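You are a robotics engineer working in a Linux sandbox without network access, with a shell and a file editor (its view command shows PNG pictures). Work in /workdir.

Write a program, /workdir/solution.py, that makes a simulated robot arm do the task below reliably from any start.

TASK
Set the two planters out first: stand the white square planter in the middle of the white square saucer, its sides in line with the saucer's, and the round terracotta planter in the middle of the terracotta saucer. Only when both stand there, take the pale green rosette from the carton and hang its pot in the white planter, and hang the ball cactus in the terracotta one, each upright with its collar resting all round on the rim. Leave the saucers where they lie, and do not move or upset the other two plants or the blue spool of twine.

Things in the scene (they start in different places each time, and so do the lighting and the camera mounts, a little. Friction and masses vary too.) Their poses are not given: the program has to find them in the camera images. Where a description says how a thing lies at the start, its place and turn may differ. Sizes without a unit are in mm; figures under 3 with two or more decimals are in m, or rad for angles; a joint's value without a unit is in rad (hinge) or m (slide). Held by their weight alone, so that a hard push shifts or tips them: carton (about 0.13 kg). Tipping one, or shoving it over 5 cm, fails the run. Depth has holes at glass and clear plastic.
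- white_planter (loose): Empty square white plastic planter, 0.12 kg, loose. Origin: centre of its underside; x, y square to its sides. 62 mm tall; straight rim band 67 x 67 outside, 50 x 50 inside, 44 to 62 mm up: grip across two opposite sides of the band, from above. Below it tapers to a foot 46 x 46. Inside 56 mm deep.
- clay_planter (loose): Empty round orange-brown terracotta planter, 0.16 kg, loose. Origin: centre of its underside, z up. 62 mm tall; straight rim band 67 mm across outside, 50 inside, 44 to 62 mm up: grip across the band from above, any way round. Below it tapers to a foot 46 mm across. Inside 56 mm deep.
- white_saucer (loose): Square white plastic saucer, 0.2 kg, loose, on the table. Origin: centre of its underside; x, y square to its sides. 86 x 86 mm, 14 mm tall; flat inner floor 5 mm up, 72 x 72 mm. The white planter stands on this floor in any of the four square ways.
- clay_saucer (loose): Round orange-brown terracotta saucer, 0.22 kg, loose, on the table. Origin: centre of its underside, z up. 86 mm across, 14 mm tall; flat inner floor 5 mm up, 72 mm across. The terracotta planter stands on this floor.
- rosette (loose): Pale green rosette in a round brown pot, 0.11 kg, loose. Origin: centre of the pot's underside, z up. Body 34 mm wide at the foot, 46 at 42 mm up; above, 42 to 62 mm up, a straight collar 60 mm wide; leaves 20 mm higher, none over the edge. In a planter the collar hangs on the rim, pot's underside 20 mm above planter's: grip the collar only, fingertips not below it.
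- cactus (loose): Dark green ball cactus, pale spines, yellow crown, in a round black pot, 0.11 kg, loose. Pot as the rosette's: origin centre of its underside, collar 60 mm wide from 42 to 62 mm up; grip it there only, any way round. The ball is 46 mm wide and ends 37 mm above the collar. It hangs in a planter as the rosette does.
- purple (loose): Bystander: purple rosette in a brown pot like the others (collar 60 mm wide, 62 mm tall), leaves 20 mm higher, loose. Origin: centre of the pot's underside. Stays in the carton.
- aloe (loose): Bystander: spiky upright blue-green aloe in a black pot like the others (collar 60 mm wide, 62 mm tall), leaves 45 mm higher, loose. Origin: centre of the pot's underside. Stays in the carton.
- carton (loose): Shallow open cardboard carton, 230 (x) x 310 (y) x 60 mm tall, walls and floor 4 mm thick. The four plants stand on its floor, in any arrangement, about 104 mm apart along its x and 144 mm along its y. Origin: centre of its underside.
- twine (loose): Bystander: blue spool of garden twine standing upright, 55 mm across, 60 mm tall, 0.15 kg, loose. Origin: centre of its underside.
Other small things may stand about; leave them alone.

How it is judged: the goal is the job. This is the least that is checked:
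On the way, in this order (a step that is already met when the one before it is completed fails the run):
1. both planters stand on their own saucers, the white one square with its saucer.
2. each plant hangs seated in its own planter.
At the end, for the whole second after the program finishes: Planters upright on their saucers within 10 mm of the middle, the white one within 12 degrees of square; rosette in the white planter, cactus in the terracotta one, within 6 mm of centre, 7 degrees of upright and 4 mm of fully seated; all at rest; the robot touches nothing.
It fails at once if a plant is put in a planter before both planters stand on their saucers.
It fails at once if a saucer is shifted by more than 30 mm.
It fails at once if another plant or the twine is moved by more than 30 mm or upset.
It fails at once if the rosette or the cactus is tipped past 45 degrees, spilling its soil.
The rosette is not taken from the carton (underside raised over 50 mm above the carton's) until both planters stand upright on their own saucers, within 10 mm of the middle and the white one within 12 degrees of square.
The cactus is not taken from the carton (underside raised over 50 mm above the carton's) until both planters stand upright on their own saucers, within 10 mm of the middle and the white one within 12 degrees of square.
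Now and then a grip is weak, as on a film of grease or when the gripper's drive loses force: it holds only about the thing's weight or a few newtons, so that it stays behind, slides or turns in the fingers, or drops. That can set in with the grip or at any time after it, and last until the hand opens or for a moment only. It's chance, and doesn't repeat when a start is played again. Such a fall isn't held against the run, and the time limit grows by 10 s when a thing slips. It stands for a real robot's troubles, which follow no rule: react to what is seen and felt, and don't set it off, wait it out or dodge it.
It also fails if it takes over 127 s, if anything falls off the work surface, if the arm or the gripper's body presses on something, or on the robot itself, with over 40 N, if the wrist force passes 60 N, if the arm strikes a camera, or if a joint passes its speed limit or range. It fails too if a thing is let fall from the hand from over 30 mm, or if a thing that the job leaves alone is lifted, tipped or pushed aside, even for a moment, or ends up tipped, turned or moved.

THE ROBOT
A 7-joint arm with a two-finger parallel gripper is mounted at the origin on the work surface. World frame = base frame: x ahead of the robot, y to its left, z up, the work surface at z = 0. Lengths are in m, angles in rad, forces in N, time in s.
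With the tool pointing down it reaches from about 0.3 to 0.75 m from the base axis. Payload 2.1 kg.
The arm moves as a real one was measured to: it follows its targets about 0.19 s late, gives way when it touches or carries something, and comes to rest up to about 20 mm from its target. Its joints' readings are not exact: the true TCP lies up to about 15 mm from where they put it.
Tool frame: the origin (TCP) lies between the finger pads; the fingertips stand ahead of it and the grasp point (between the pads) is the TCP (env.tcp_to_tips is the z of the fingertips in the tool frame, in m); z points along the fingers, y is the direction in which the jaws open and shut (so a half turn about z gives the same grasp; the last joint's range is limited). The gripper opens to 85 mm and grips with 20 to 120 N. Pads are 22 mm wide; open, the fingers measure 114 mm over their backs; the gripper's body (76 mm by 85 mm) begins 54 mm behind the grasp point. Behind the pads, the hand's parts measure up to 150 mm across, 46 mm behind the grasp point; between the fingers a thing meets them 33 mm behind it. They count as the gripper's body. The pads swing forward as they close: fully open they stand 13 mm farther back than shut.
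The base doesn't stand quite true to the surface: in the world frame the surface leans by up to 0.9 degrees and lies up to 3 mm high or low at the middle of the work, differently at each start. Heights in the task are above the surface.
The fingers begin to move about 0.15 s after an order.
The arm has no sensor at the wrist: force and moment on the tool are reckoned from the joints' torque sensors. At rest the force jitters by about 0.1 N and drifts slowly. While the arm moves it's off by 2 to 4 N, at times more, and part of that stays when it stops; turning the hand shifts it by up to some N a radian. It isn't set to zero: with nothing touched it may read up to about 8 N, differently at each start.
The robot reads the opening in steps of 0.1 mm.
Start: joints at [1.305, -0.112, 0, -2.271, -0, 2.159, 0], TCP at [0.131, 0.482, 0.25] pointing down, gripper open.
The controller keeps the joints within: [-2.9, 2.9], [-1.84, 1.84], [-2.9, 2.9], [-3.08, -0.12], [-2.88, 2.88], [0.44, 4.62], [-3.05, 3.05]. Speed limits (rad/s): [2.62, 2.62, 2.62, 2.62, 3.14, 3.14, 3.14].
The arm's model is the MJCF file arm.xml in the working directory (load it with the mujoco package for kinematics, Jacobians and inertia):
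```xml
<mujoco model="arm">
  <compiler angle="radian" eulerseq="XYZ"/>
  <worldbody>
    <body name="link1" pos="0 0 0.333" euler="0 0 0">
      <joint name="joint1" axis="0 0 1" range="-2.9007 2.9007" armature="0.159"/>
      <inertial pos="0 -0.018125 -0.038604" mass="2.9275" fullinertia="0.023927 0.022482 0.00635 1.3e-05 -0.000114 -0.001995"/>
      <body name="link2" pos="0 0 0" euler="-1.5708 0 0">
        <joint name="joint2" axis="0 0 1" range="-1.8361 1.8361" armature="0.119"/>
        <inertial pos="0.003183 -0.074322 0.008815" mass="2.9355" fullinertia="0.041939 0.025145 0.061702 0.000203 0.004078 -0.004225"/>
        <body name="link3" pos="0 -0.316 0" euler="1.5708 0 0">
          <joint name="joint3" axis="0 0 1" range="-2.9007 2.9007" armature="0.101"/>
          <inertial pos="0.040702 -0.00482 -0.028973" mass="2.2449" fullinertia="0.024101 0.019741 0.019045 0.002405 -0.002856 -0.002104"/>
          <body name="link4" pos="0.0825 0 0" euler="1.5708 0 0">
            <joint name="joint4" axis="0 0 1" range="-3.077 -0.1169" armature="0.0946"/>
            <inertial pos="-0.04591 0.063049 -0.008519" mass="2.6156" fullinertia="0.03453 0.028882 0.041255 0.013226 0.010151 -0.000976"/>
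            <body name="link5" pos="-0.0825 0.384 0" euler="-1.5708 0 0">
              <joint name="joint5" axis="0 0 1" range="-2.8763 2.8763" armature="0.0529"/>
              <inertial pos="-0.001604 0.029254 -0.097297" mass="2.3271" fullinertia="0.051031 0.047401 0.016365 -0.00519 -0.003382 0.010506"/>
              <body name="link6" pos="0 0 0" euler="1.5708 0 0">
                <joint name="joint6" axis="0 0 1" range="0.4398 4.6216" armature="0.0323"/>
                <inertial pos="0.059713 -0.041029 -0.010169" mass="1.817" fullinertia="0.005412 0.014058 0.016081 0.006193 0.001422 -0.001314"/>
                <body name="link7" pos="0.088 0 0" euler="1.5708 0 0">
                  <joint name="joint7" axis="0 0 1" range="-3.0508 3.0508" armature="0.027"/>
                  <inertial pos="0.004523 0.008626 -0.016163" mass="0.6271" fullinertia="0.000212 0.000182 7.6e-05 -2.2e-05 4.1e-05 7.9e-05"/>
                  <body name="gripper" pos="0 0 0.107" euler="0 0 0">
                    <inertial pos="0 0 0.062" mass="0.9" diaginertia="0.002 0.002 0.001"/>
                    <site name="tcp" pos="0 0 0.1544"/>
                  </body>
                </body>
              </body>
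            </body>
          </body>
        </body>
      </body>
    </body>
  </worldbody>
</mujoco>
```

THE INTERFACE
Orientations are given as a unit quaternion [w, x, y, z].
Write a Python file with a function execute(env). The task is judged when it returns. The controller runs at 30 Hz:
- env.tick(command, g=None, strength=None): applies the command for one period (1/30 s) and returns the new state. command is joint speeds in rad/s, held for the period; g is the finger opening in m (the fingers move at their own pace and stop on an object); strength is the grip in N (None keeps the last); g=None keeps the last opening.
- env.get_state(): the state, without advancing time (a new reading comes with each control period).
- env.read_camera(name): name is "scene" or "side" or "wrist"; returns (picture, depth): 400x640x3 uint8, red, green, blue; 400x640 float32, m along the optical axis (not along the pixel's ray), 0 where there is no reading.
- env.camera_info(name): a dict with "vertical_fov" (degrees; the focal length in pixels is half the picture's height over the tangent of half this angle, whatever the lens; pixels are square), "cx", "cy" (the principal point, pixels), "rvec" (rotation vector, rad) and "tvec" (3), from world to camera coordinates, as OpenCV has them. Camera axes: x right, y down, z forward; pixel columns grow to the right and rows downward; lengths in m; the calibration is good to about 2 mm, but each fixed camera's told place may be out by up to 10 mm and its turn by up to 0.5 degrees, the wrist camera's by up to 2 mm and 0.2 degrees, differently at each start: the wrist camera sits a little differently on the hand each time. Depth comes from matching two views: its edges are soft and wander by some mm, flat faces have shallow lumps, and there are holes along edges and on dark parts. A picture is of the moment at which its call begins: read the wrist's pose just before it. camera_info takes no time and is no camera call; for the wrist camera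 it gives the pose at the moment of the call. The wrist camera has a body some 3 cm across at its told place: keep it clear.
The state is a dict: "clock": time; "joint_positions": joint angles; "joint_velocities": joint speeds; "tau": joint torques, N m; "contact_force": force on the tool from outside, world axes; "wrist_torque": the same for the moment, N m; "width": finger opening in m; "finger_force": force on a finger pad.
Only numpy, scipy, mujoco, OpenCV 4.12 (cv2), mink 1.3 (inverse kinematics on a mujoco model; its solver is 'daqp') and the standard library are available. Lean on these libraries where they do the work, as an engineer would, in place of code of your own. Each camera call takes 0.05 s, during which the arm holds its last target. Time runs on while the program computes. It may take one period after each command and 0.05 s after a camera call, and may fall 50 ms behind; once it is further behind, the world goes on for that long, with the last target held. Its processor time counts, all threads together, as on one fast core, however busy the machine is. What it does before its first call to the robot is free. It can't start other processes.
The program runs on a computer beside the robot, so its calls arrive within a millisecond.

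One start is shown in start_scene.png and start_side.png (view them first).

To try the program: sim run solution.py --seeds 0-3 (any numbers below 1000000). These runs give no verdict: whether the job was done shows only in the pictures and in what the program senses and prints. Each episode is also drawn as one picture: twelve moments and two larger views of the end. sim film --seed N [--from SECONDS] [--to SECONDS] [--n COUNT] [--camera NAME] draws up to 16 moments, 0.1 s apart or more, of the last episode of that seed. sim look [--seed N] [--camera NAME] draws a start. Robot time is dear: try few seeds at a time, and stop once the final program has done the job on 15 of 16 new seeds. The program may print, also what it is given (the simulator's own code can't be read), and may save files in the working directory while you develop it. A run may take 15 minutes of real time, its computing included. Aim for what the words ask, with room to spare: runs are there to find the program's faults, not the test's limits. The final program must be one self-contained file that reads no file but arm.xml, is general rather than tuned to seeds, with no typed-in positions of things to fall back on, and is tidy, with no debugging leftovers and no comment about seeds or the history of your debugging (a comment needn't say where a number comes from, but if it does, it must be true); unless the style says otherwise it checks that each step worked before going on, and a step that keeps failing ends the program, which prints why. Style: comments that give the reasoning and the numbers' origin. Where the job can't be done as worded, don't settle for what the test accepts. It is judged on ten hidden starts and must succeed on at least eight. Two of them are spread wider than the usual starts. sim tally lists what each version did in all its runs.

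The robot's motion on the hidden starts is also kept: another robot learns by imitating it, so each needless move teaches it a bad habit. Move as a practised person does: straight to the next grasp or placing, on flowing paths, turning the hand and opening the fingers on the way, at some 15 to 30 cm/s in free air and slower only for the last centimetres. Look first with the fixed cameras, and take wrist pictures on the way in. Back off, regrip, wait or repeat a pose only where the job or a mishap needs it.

```bash
cd /workdir; ls -la; sim --help; nproc; python -V
```

View /workdir/start_scene.png

View /workdir/start_side.png

```text
total 716
drwxr-xr-x  3 agent agent   4096 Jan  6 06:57 .
drwxr-xr-x 23 root  root    4096 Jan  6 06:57 ..
-rw-r--r--  1 agent agent   2519 Jan  1  1970 arm.xml
drwxr-xr-x  2 agent agent   4096 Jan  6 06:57 pics
-rw-r--r--  1 agent agent 368632 Jan  1  1970 start_scene.png
-rw-r--r--  1 agent agent 347321 Jan  1  1970 start_side.png
usage: sim [-h] {run,look,film,tally} ...

positional arguments:
  {run,look,film,tally}

options:
  -h, --help            show this help message and exit
4
Python 3.13.15
```

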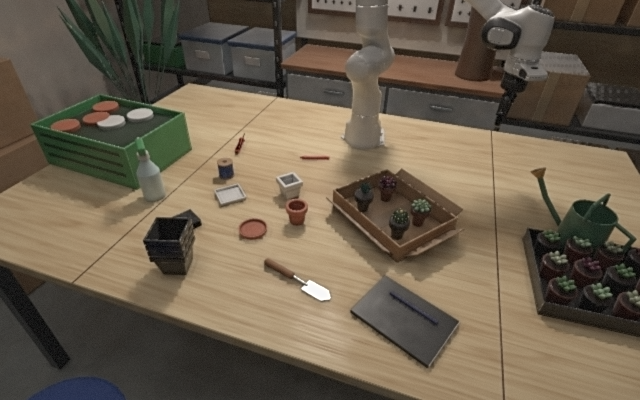

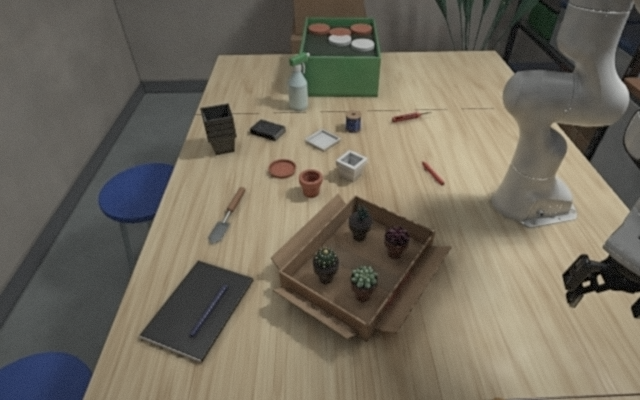

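```bash
cd /workdir; for c in run look film tally; do sim $c --help; done; ls pics; sim tally
```

```text
usage: sim run [-h] [--seeds SEEDS] [--film] program

positional arguments:
  program

options:
  -h, --help     show this help message and exit
  --seeds SEEDS
  --film
usage: sim look [-h] [--seed SEED] [--camera CAMERA]

options:
  -h, --help       show this help message and exit
  --seed SEED
  --camera CAMERA
usage: sim film [-h] [--seed SEED] [--from START] [--to STOP] [--n N]
                [--camera CAMERA]

options:
  -h, --help       show this help message and exit
  --seed SEED
  --from START
  --to STOP
  --n N
  --camera CAMERA
usage: sim tally [-h] [program]

positional arguments:
  program

options:
  -h, --help  show this help message and exit
no runs yet
```

```bash
cd /workdir; mkdir -p dev; cat > cap.py <<'E'
import numpy as np, pickle, time, os
def execute(env):
    s=env.get_state(); print(s, env.tcp_to_tips, [a for a in dir(env) if not a.startswith('_')])
    d={'s':s}
    for n in ('scene','side','wrist'):
        d[n]=(env.camera_info(n),[env.read_camera(n) for _ in range(3)])
        print(n,d[n][0])
    pickle.dump(d,open('dev/cap_%d.pkl'%(time.time()*1000%1e9),'wb'))
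E
time sim run cap.py --seeds 0-7; ls dev pics
```

```text
seed 0: ran (1.75 s)
  peaks (forces smoothed over 0.04 s; joint_speed as a share of its limit): {'wrist_N': 0.04, 'joint_speed': 0.0}
  printed:
    {'clock': 0.0, 'joint_positions': array([ 1.30499334e+00, -1.09555580e-01,  1.31843918e-05, -2.27638035e+00,
            2.97670309e-08,  2.15870585e+00,  1.29659838e-05]), 'joint_velocities': array([-1.85550669e-03, -9.54312601e-04, -1.70676817e-03,  1.67280197e-04,
            8.75874684e-04,  2.70361840e-03,  9.81302647e-06]), 'tau': array([  0.70366358, -28.93409746,   0.56420655,  23.95824612,
             0.93983545,   2.32310233,  -0.08037378]), 'contact_force': array([ 1.82279037,  1.54869386, -2.46936973]), 'wrist_torque': array([ 0.21152651, -0.42485953, -0.11159105]), 'finger_force': 0.0, 'width': 0.085374} 0.019 ['Unreachable', 'camera_info', 'get_state', 'read_camera', 'tcp_to_tips', 'tick']
    scene {'vertical_fov': 55.17923433413677, 'cx': 319.3511793831353, 'cy': 194.70221181953704, 'rvec': array([ 1.41341956,  2.02003312, -0.92780144]), 'tvec': array([ 0.18596624, -0.26152116,  1.60320694])}
    side {'vertical_fov': 51.945961173149854, 'cx': 330.3326114519647, 'cy': 193.72965392089554, 'rvec': array([ 0.03818601,  2.83312944, -1.27906829]), 'tvec': array([0.5095577 , 0.04722296, 1.15686358])}
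    wrist {'vertical_fov': 50.05302178997554, 'cx': 316.4091401466559, 'cy': 192.08524382732026, 'rvec': array([-0.40820671, -3.05151911, -0.41191243]), 'tvec': array([-0.01599747, -0.51143646,  0.24431778])}
seed 1: ran (1.75 s)
  peaks (forces smoothed over 0.04 s; joint_speed as a share of its limit): {'wrist_N': 0.04, 'joint_speed': 0.0}
  printed:
    {'clock': 0.0, 'joint_positions': array([ 1.30500145e+00, -1.09506341e-01,  1.87323374e-06, -2.27635898e+00,
            2.32755016e-06,  2.15873950e+00, -3.29168901e-06]), 'joint_velocities': array([-1.53758576e-03,  8.44793930e-05,  1.91801959e-03,  1.79831983e-03,
            1.16132602e-03,  1.74799377e-03,  9.89267801e-04]), 'tau': array([-8.23084271e-03, -2.78481781e+01, -1.34830191e-01,  2.49525882e+01,
            6.25797638e-01,  3.16907758e+00, -7.24425786e-02]), 'contact_force': array([-0.30941108, -2.870096  , -0.67436328]), 'wrist_torque': array([-0.1244014 ,  0.02560493, -0.09710788]), 'finger_force': 0.0, 'width': 0.085374} 0.019 ['Unreachable', 'camera_info', 'get_state', 'read_camera', 'tcp_to_tips', 'tick']
    scene {'vertical_fov': 55.17923433413677, 'cx': 319.3511793831353, 'cy': 194.70221181953704, 'rvec': array([ 1.42823293,  1.9749323 , -0.94527696]), 'tvec': array([ 0.16869085, -0.27365861,  1.58374565])}
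    side {'vertical_fov': 51.945961173149854, 'cx': 330.3326114519647, 'cy': 193.72965392089554, 'rvec': array([ 0.10098058,  2.8340737 , -1.28855208]), 'tvec': array([0.50630212, 0.02106869, 1.18090642])}
    wrist {'vertical_fov': 50.05302178997554, 'cx': 316.4091401466559, 'cy': 192.08524382732026, 'rvec': array([-0.40820732, -3.05151909, -0.41191233]), 'tvec': array([-0.01599811, -0.51144592,  0.24430804])}
seed 2: ran (1.75 s)
  peaks (forces smoothed over 0.04 s; joint_speed as a share of its limit): {'wrist_N': 0.05, 'joint_speed': 0.0}
  printed:
    {'clock': 0.0, 'joint_positions': array([ 1.30501258e+00, -1.09556927e-01,  6.95137437e-06, -2.27638792e+00,
           -6.74797053e-06,  2.15873174e+00,  2.04450556e-06]), 'joint_velocities': array([ 0.00102064,  0.00020112,  0.00120094, -0.00135102,  0.00106141,
            0.00026088,  0.00050198]), 'tau': array([-9.46579441e-02, -2.91840444e+01, -1.85879968e-01,  2.47479496e+01,
            4.97153955e-01,  2.83653244e+00,  1.88803028e-02]), 'contact_force': array([-0.15376112,  0.05216829, -2.49004224]), 'wrist_torque': array([ 0.06266328,  0.18193095, -0.003882  ]), 'finger_force': 0.0, 'width': 0.085374} 0.019 ['Unreachable', 'camera_info', 'get_state', 'read_camera', 'tcp_to_tips', 'tick']
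    scene {'vertical_fov': 55.17923433413677, 'cx': 319.3511793831353, 'cy': 194.70221181953704, 'rvec': array([ 1.43002406,  2.01818734, -0.95306252]), 'tvec': array([ 0.20345525, -0.28408102,  1.60302129])}
    side {'vertical_fov': 51.945961173149854, 'cx': 330.3326114519647, 'cy': 193.72965392089554, 'rvec': array([ 0.03680347,  2.86448763, -1.2690592 ]), 'tvec': array([0.53035179, 0.04069058, 1.18329731])}
    wrist {'vertical_fov': 50.05302178997554, 'cx': 316.4091401466559, 'cy': 192.08524382732026, 'rvec': array([-0.40820715, -3.05151911, -0.41191253]), 'tvec': array([-0.01599693, -0.51143254,  0.24431791])}
seed 3: ran (1.75 s)
  peaks (forces smoothed over 0.04 s; joint_speed as a share of its limit): {'wrist_N': 0.06, 'joint_speed': 0.0}
  printed:
    {'clock': 0.0, 'joint_positions': array([ 1.30500446e+00, -1.09547276e-01, -1.43714223e-06, -2.27638079e+00,
            1.36335043e-05,  2.15872170e+00,  4.72279888e-06]), 'joint_velocities': array([ 1.68731439e-04,  8.02193439e-04, -4.68729581e-04, -6.67874877e-04,
            4.30978334e-05, -5.99304505e-04,  3.90304931e-05]), 'tau': array([ 8.14897018e-01, -2.68588457e+01,  7.26514988e-01,  2.23375448e+01,
            7.42558919e-01,  2.19910509e+00,  5.02121660e-03]), 'contact_force': array([1.15471184, 0.91884183, 1.911606  ]), 'wrist_torque': array([ 0.12350817, -0.11303904, -0.0321584 ]), 'finger_force': 0.0, 'width': 0.085374} 0.019 ['Unreachable', 'camera_info', 'get_state', 'read_camera', 'tcp_to_tips', 'tick']
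    scene {'vertical_fov': 55.17923433413677, 'cx': 319.3511793831353, 'cy': 194.70221181953704, 'rvec': array([ 1.44223195,  2.02395864, -0.94252609]), 'tvec': array([ 0.20564639, -0.29062961,  1.59612434])}
    side {'vertical_fov': 51.945961173149854, 'cx': 330.3326114519647, 'cy': 193.72965392089554, 'rvec': array([ 0.0615631 ,  2.83076575, -1.34110052]), 'tvec': array([0.49607237, 0.05370825, 1.16591248])}
    wrist {'vertical_fov': 50.05302178997554, 'cx': 316.4091401466559, 'cy': 192.08524382732026, 'rvec': array([-0.40820756, -3.05151967, -0.41190947]), 'tvec': array([-0.01599724, -0.51143579,  0.24431833])}
seed 4: ran (1.75 s)
  peaks (forces smoothed over 0.04 s; joint_speed as a share of its limit): {'wrist_N': 0.03, 'joint_speed': 0.0}
  printed:
    {'clock': 0.0, 'joint_positions': array([ 1.30500342e+00, -1.09502731e-01,  4.51537195e-06, -2.27634310e+00,
            4.04336136e-06,  2.15873485e+00, -1.31148272e-05]), 'joint_velocities': array([-0.00050104, -0.00101359, -0.0012661 ,  0.00018849,  0.00035447,
           -0.00028516, -0.00053596]), 'tau': array([ -1.71322437, -28.06284079,  -1.80550847,  24.94087753,
            -0.07612085,   3.26330007,  -0.22964678]), 'contact_force': array([-3.92111975, -1.16803355, -0.70319642]), 'wrist_torque': array([-0.12159925,  0.59423916, -0.23362388]), 'finger_force': 0.0, 'width': 0.085374} 0.019 ['Unreachable', 'camera_info', 'get_state', 'read_camera', 'tcp_to_tips', 'tick']
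    scene {'vertical_fov': 55.17923433413677, 'cx': 319.3511793831353, 'cy': 194.70221181953704, 'rvec': array([ 1.4246221 ,  1.97821539, -0.97668473]), 'tvec': array([ 0.16507828, -0.24242789,  1.6206929 ])}
    side {'vertical_fov': 51.945961173149854, 'cx': 330.3326114519647, 'cy': 193.72965392089554, 'rvec': array([ 0.1154097 ,  2.81603871, -1.26622052]), 'tvec': array([0.48885658, 0.04231332, 1.18604563])}
    wrist {'vertical_fov': 50.05302178997554, 'cx': 316.4091401466559, 'cy': 192.08524382732026, 'rvec': array([-0.4082077 , -3.05151922, -0.41191182]), 'tvec': array([-0.01599903, -0.51144699,  0.24430752])}
seed 5: ran (1.75 s)
  peaks (forces smoothed over 0.04 s; joint_speed as a share of its limit): {'wrist_N': 0.04, 'joint_speed': 0.0}
  printed:
    {'clock': 0.0, 'joint_positions': array([ 1.30500537e+00, -1.09571860e-01,  2.49333543e-06, -2.27640587e+00,
            5.82328049e-06,  2.15870857e+00, -1.58631298e-05]), 'joint_velocities': array([-8.83110100e-04, -1.78282384e-03,  4.22959013e-04, -2.51838756e-05,
            6.94011452e-04, -2.13665819e-03, -4.66949878e-04]), 'tau': array([ -0.38327468, -28.59541129,  -0.50698726,  24.68572042,
             0.86760782,   3.25341724,   0.29732708]), 'contact_force': array([-0.45874819, -1.52571287, -0.59233943]), 'wrist_torque': array([-0.41244511,  0.02398889,  0.26978899]), 'finger_force': 0.0, 'width': 0.085374} 0.019 ['Unreachable', 'camera_info', 'get_state', 'read_camera', 'tcp_to_tips', 'tick']
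    scene {'vertical_fov': 55.17923433413677, 'cx': 319.3511793831353, 'cy': 194.70221181953704, 'rvec': array([ 1.38728356,  2.0273206 , -0.9328201 ]), 'tvec': array([ 0.21547165, -0.25986461,  1.59546853])}
    side {'vertical_fov': 51.945961173149854, 'cx': 330.3326114519647, 'cy': 193.72965392089554, 'rvec': array([ 0.09429788,  2.85566888, -1.29323569]), 'tvec': array([0.50392143, 0.04031722, 1.17077767])}
    wrist {'vertical_fov': 50.05302178997554, 'cx': 316.4091401466559, 'cy': 192.08524382732026, 'rvec': array([-0.4082071 , -3.05151893, -0.41191272]), 'tvec': array([-0.01599641, -0.51143125,  0.24431951])}
seed 6: ran (1.75 s)
  peaks (forces smoothed over 0.04 s; joint_speed as a share of its limit): {'wrist_N': 0.05, 'joint_speed': 0.0}
  printed:
    {'clock': 0.0, 'joint_positions': array([ 1.30499244e+00, -1.09529577e-01,  2.08827643e-06, -2.27636561e+00,
           -9.33947566e-06,  2.15874126e+00, -1.39873648e-06]), 'joint_velocities': array([ 3.59457209e-05, -9.68593423e-04, -5.47043665e-04,  4.19363521e-04,
            5.06510750e-04, -5.33400933e-04, -2.39856377e-04]), 'tau': array([ -0.93261238, -27.41363622,  -1.06596401,  22.65902168,
             0.70588198,   2.01056154,   0.30168927]), 'contact_force': array([-1.30930773e-03,  2.68130659e+00,  1.36872477e-01]), 'wrist_torque': array([ 0.37679037, -0.01189789,  0.28276211]), 'finger_force': 0.0, 'width': 0.085374} 0.019 ['Unreachable', 'camera_info', 'get_state', 'read_camera', 'tcp_to_tips', 'tick']
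    scene {'vertical_fov': 55.17923433413677, 'cx': 319.3511793831353, 'cy': 194.70221181953704, 'rvec': array([ 1.42626851,  2.00231438, -0.94153784]), 'tvec': array([ 0.17971323, -0.26988729,  1.60266822])}
    side {'vertical_fov': 51.945961173149854, 'cx': 330.3326114519647, 'cy': 193.72965392089554, 'rvec': array([ 0.06286646,  2.80670748, -1.30041609]), 'tvec': array([0.49293196, 0.06777905, 1.1797286 ])}
    wrist {'vertical_fov': 50.05302178997554, 'cx': 316.4091401466559, 'cy': 192.08524382732026, 'rvec': array([-0.40820703, -3.05151892, -0.41191292]), 'tvec': array([-0.01599784, -0.51144307,  0.244311  ])}
seed 7: ran (1.75 s)
  peaks (forces smoothed over 0.04 s; joint_speed as a share of its limit): {'wrist_N': 0.05, 'joint_speed': 0.0}
  printed:
    {'clock': 0.0, 'joint_positions': array([ 1.30499512e+00, -1.09566148e-01,  4.17210656e-07, -2.27641156e+00,
            4.39781590e-06,  2.15870936e+00, -1.86159285e-06]), 'joint_velocities': array([-4.37256639e-05,  3.91527018e-04,  1.48877613e-03, -6.78858482e-04,
            5.81460849e-04,  1.18830420e-03, -1.08637638e-03]), 'tau': array([  0.65513518, -28.12581745,   0.51685641,  24.20875685,
             0.81539831,   2.96138535,   0.04598502]), 'contact_force': array([ 0.68584791, -1.76681675, -0.03686437]), 'wrist_torque': array([-0.2140592 , -0.07561098,  0.03088911]), 'finger_force': 0.0, 'width': 0.085374} 0.019 ['Unreachable', 'camera_info', 'get_state', 'read_camera', 'tcp_to_tips', 'tick']
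    scene {'vertical_fov': 55.17923433413677, 'cx': 319.3511793831353, 'cy': 194.70221181953704, 'rvec': array([ 1.44612363,  1.99744042, -0.95149167]), 'tvec': array([ 0.19248142, -0.27042114,  1.5691801 ])}
    side {'vertical_fov': 51.945961173149854, 'cx': 330.3326114519647, 'cy': 193.72965392089554, 'rvec': array([ 0.11373303,  2.88069816, -1.2440814 ]), 'tvec': array([0.49599858, 0.00276529, 1.16544926])}
    wrist {'vertical_fov': 50.05302178997554, 'cx': 316.4091401466559, 'cy': 192.08524382732026, 'rvec': array([-0.40820756, -3.05151914, -0.41191164]), 'tvec': array([-0.01599937, -0.51143262,  0.24432164])}
8 run
dev:
cap_218717102.pkl
cap_218717190.pkl
cap_218717232.pkl
cap_218717262.pkl
cap_218729721.pkl
cap_218730110.pkl
cap_218731572.pkl
cap_218731848.pkl

pics:

real	0m29.126s
user	0m0.029s
sys	0m0.008s
```

```bash
cd /workdir; cat > dev/v1.py <<'E'
import pickle,glob,cv2,numpy as np,mujoco
from scipy.spatial.transform import Rotation as Ro
key={0:1.41341956,1:1.42823293,2:1.43002406,3:1.44223195,4:1.4246221,5:1.38728356,6:1.42626851,7:1.44612363}
import os
for f in glob.glob('dev/cap_2*.pkl'):
    d=pickle.load(open(f,'rb'))
    for k,v in key.items():
        if abs(d['scene'][0]['rvec'][0]-v)<1e-6: os.rename(f,f'dev/s{k}.pkl')
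D=[pickle.load(open(f'dev/s{k}.pkl','rb')) for k in range(8)]
for n in('scene','side'):
    im=[d[n][1][0][0] for d in D]
    cv2.imwrite(f'dev/{n}.png',np.vstack([np.hstack(im[i:i+2]) for i in range(0,8,2)])[...,::-1])
d=D[0]
m=mujoco.MjModel.from_xml_path('arm.xml');da=mujoco.MjData(m);da.qpos[:]=d['s']['joint_positions'];mujoco.mj_forward(m,da)
p=da.site_xpos[0];R=da.site_xmat[0].reshape(3,3);print(p,R)
for n in ('scene','side','wrist'):
    i=d[n][0];Rc=Ro.from_rotvec(i['rvec']).as_matrix();c=-Rc.T@i['tvec'];print(n,c)
print(R.T@(c-p),R.T@Rc.T)
rows=[]
for n in ('scene','side','wrist'):
    im,de=d[n][1][0]
    print(n,np.percentile(de[de>0],[0,5,50,95]),(de==0).mean(), np.median(abs(de-d[n][1][1][1])))
    dd=cv2.applyColorMap(((de*1000*2)%256).astype(np.uint8),cv2.COLORMAP_JET);dd[de==0]=0
    rows.append(np.hstack([im[...,::-1],dd]))
cv2.imwrite('dev/d.png',np.vstack(rows))
E
python dev/v1.py
```

View /workdir/dev/side.png

View /workdir/dev/scene.png

View /workdir/dev/d.png

```text
[0.13065684 0.47996353 0.24673229] [[ 2.62674575e-01  9.64882115e-01 -2.13825755e-03]
 [ 9.64850326e-01 -2.62683278e-01 -7.83219472e-03]
 [-8.11882911e-03 -5.78007561e-06 -9.99967042e-01]]
scene [1.38424417 0.277912   0.82454973]
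side [0.55505986 0.81735925 0.78996507]
wrist [0.09715889 0.41749637 0.37117553]
[-0.07008086 -0.01591321 -0.12387826] [[ 1.59730168e-04  9.62025912e-01  2.72958090e-01]
 [-9.99999987e-01  1.57274457e-04  3.08767647e-05]
 [-1.32250878e-05 -2.72958092e-01  9.62025925e-01]]
scene [0.77328634 0.84434949 1.32596362 2.55047212] 0.05072265625 0.0029189587
side [0.46657258 0.770215   1.20289701 3.10358398] 0.03715625 0.0027587712
wrist [0.07093094 0.09263832 0.36001782 0.40616584] 0.0215703125 0.00074881315
```

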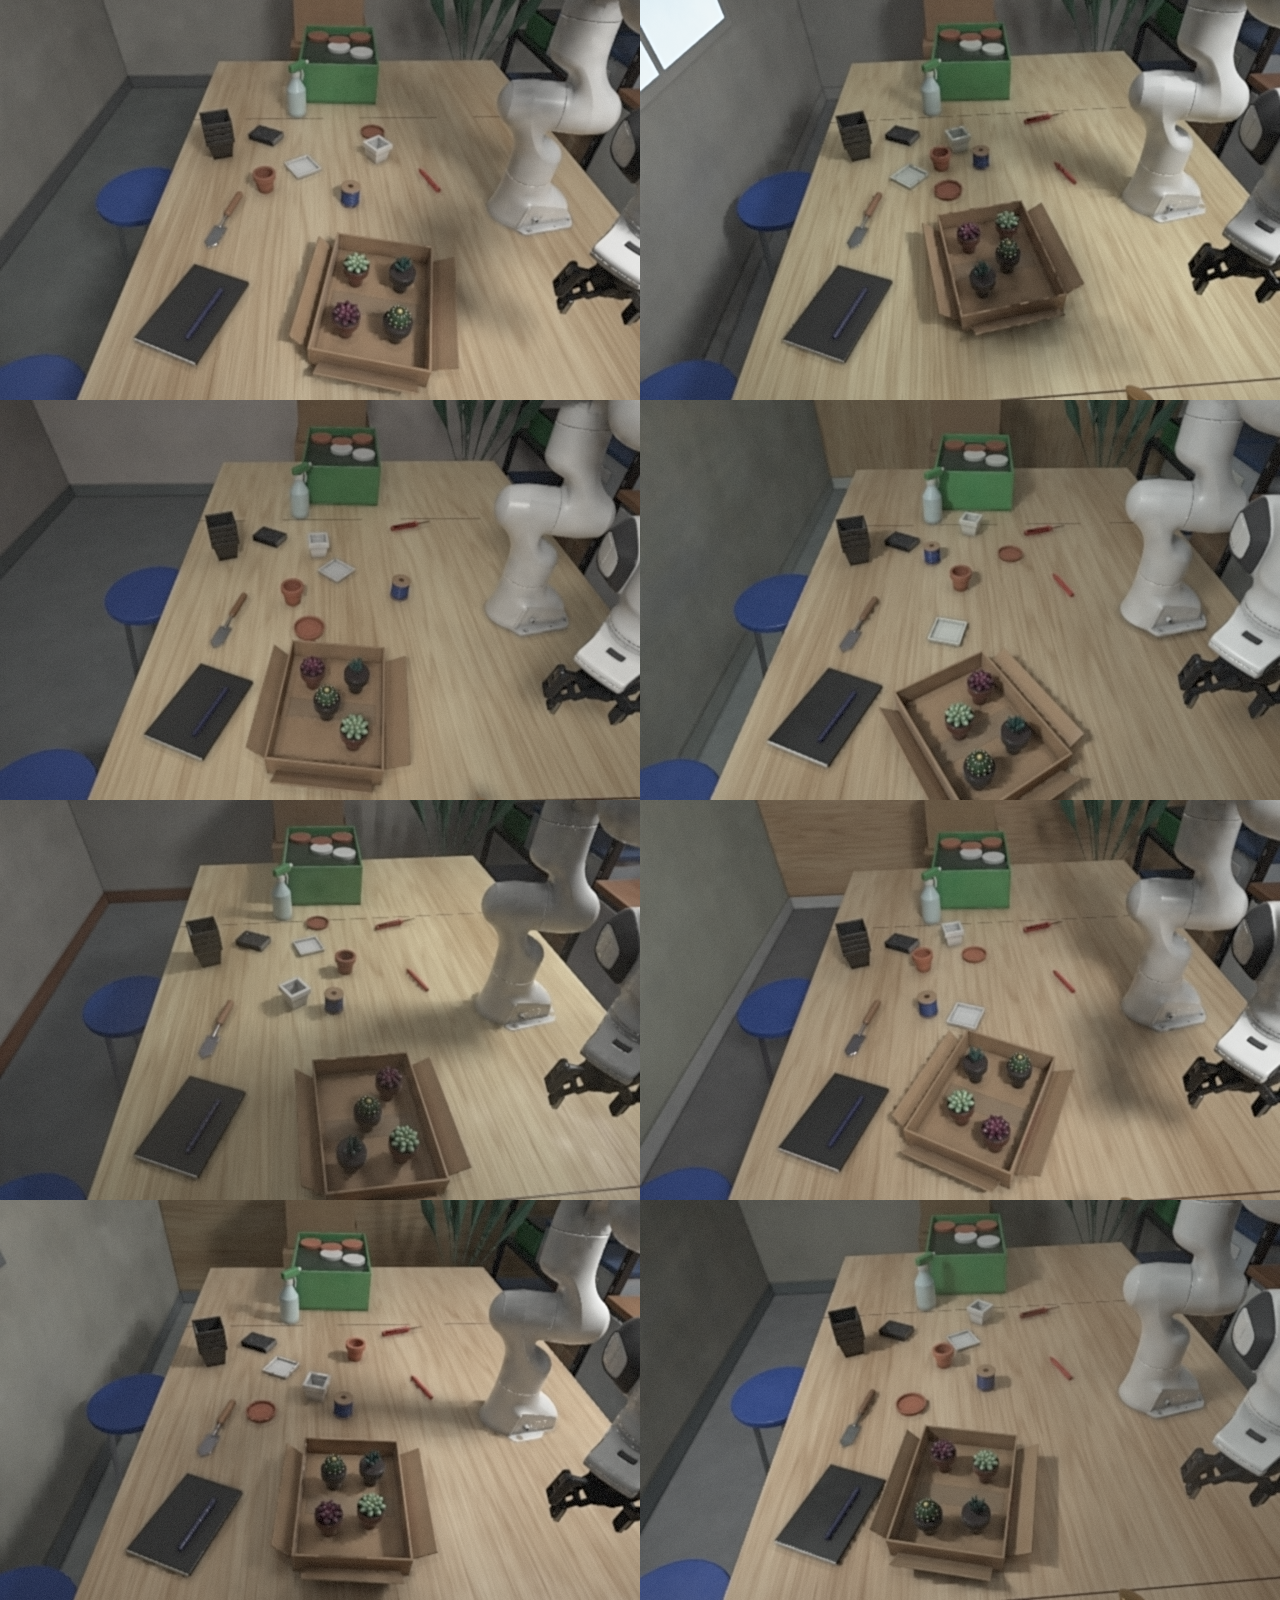

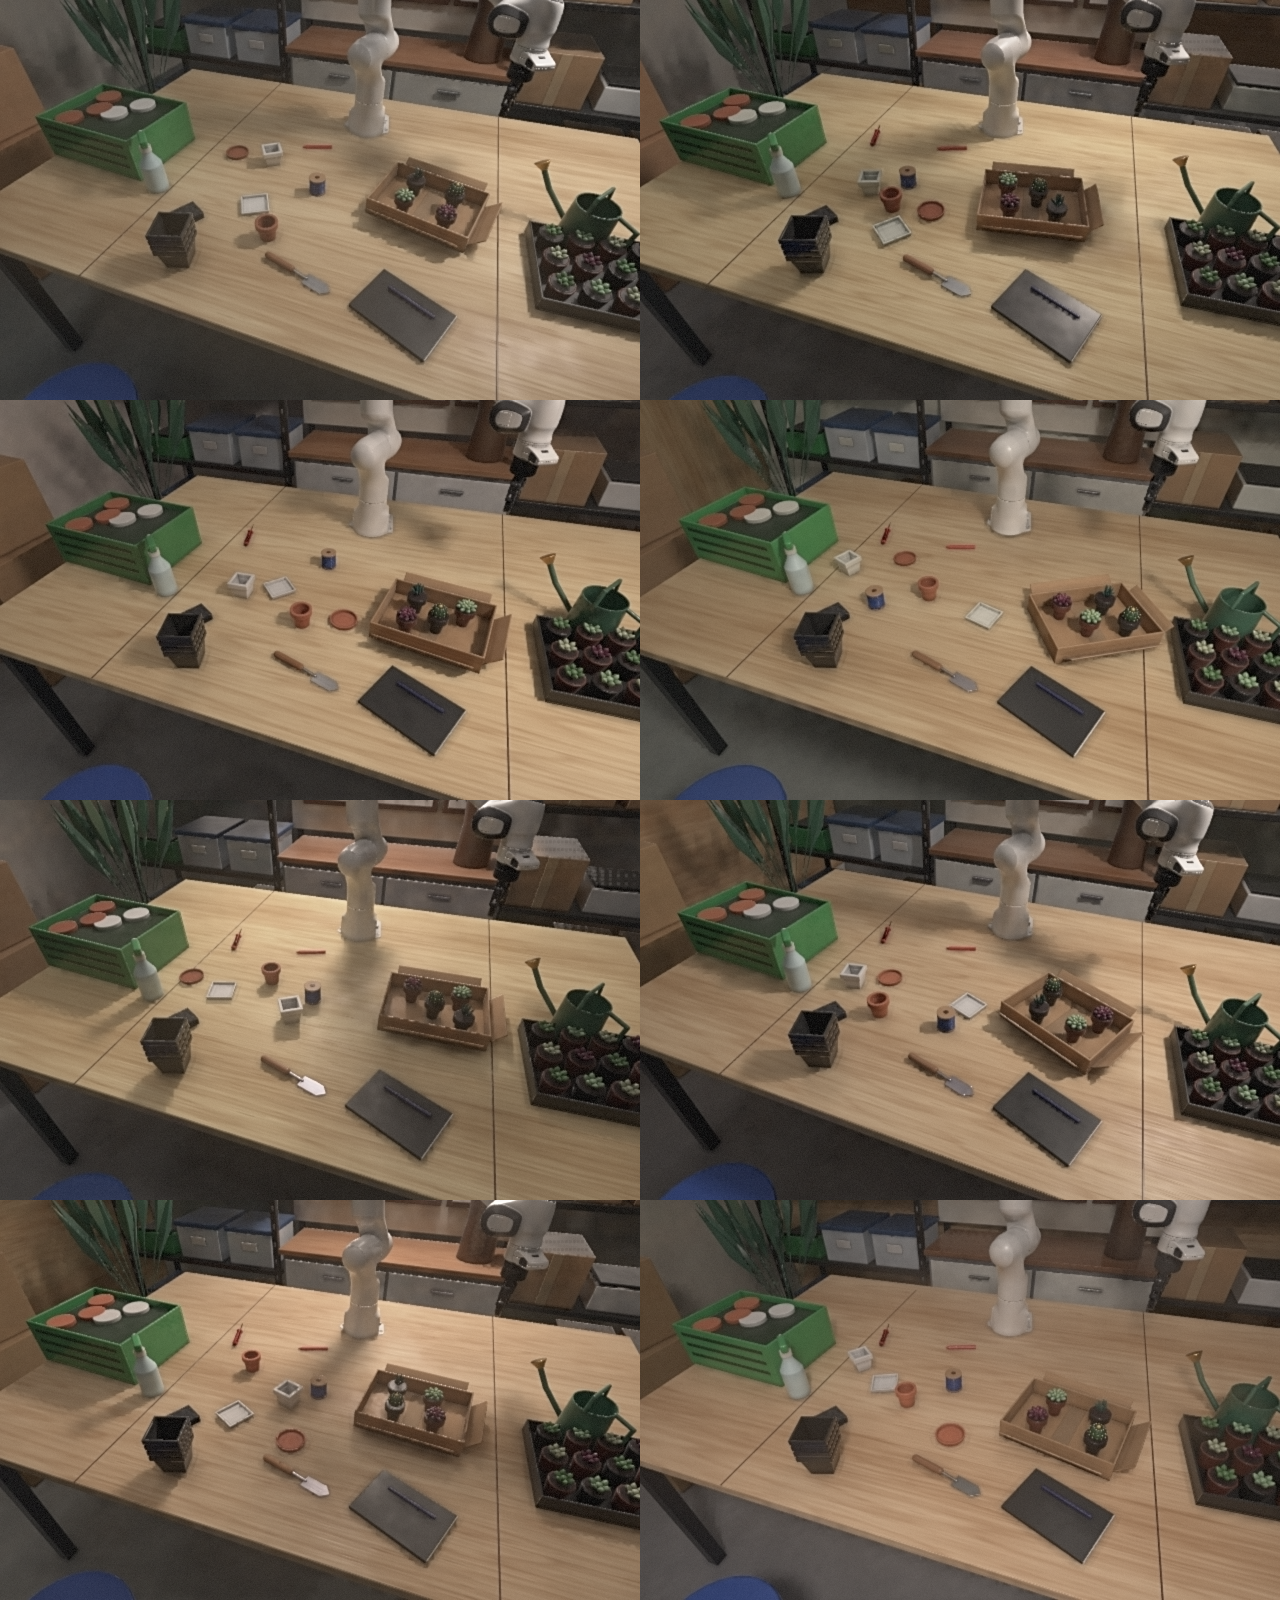

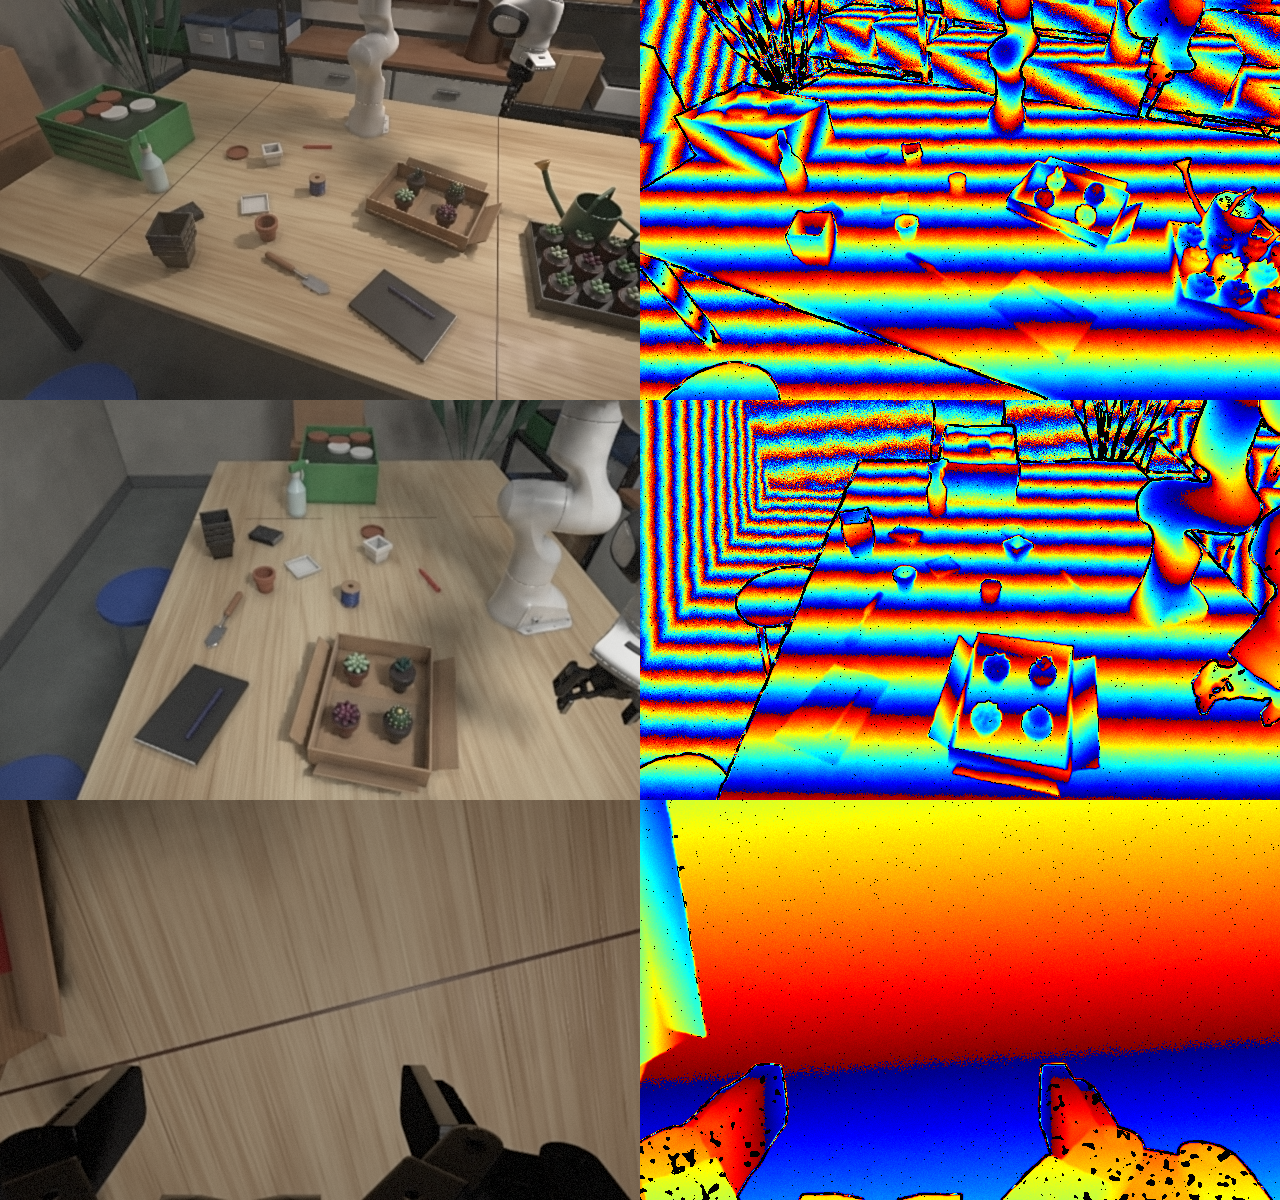

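```bash
cd /workdir; cat > dev/v2.py <<'E'
import pickle,cv2,numpy as np
from scipy.spatial.transform import Rotation as Ro
def cloud(i,de):
    f=200/np.tan(np.radians(i['vertical_fov'])/2);v,u=np.mgrid[:400,:640]
    P=np.stack([(u-i['cx'])/f*de,(v-i['cy'])/f*de,de],-1)
    return (P-i['tvec'])@Ro.from_rotvec(i['rvec']).as_matrix()
rows=[]
for k in range(8):
    d=pickle.load(open(f'dev/s{k}.pkl','rb'));row=[]
    for n in('scene','side','wrist'):
        i,fr=d[n];im,de=fr[0];P=cloud(i,de);ok=(de>0)&(P[...,0]>.2*(n!='wrist'))&(P[...,0]<.85)&(abs(P[...,1])<.6)
        p=P[ok];c=im[ok];A=np.c_[p[:,:2]-[.5,0],np.ones(len(p))];s=abs(p[:,2])<.03
        for t in(.01,.006,.004):
            co=np.linalg.lstsq(A[s],p[s,2],rcond=None)[0];h=p[:,2]-A@co;s=abs(h)<t
        print(k,n,np.degrees(co[:2]).round(2),(co[2]*1e3).round(1),(h[s].std()*1e3).round(2))
        if n=='wrist':continue
        o=np.argsort(h);o=o[h[o]<.2];T=np.zeros((330,600,3),np.uint8);H=np.zeros((330,600),np.uint8)
        r=((p[o,0]-.2)/.002).astype(int);q=((p[o,1]+.6)/.002).astype(int).clip(0,599)
        T[r,q]=c[o][:,::-1];H[r,q]=np.clip(h[o]*2000+10,1,255)
        row.append(T)
        if n=='side':
            H=cv2.applyColorMap(H,cv2.COLORMAP_TURBO);row.append(H)
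    rows.append(np.hstack(row))
cv2.imwrite('dev/d.png',np.vstack(rows[:4]))
E
python dev/v2.py
```

View /workdir/dev/d.png

```text
0 scene [-0.45  0.83] 11.4 1.75
0 side [-0.54  0.74] -5.2 1.83
0 wrist [1.35 1.65] 9.3 0.77
1 scene [-0.66  0.22] -7.5 1.73
1 side [-0.93 -0.16] -3.6 1.76
1 wrist [0.53 1.18] 5.2 0.77
2 scene [0.12 1.11] -4.9 1.78
2 side [0.63 0.85] -5.6 1.87
2 wrist [1.26 1.79] 2.3 0.77
3 scene [0.95 0.09] -3.9 1.78
3 side [ 1.   -0.13] 5.0 1.9
3 wrist [2.16 1.44] 3.8 0.8
4 scene [-0.82 -0.1 ] 10.4 1.74
4 side [-0.8   0.17] -2.3 1.89
4 wrist [0.83 1.11] 5.8 0.87
5 scene [-0.29  0.57] 2.2 1.77
5 side [0.1  1.03] 0.7 1.85
5 wrist [1.17 1.9 ] 3.3 0.77
6 scene [-0.47  0.21] 3.5 1.77
6 side [-0.27  0.13] 7.3 1.86
6 wrist [0.66 1.37] 9.2 0.77
7 scene [0.07 0.83] 6.0 1.75
7 side [0.51 0.75] 3.8 1.84
7 wrist [1.59 2.  ] 5.3 0.77
```

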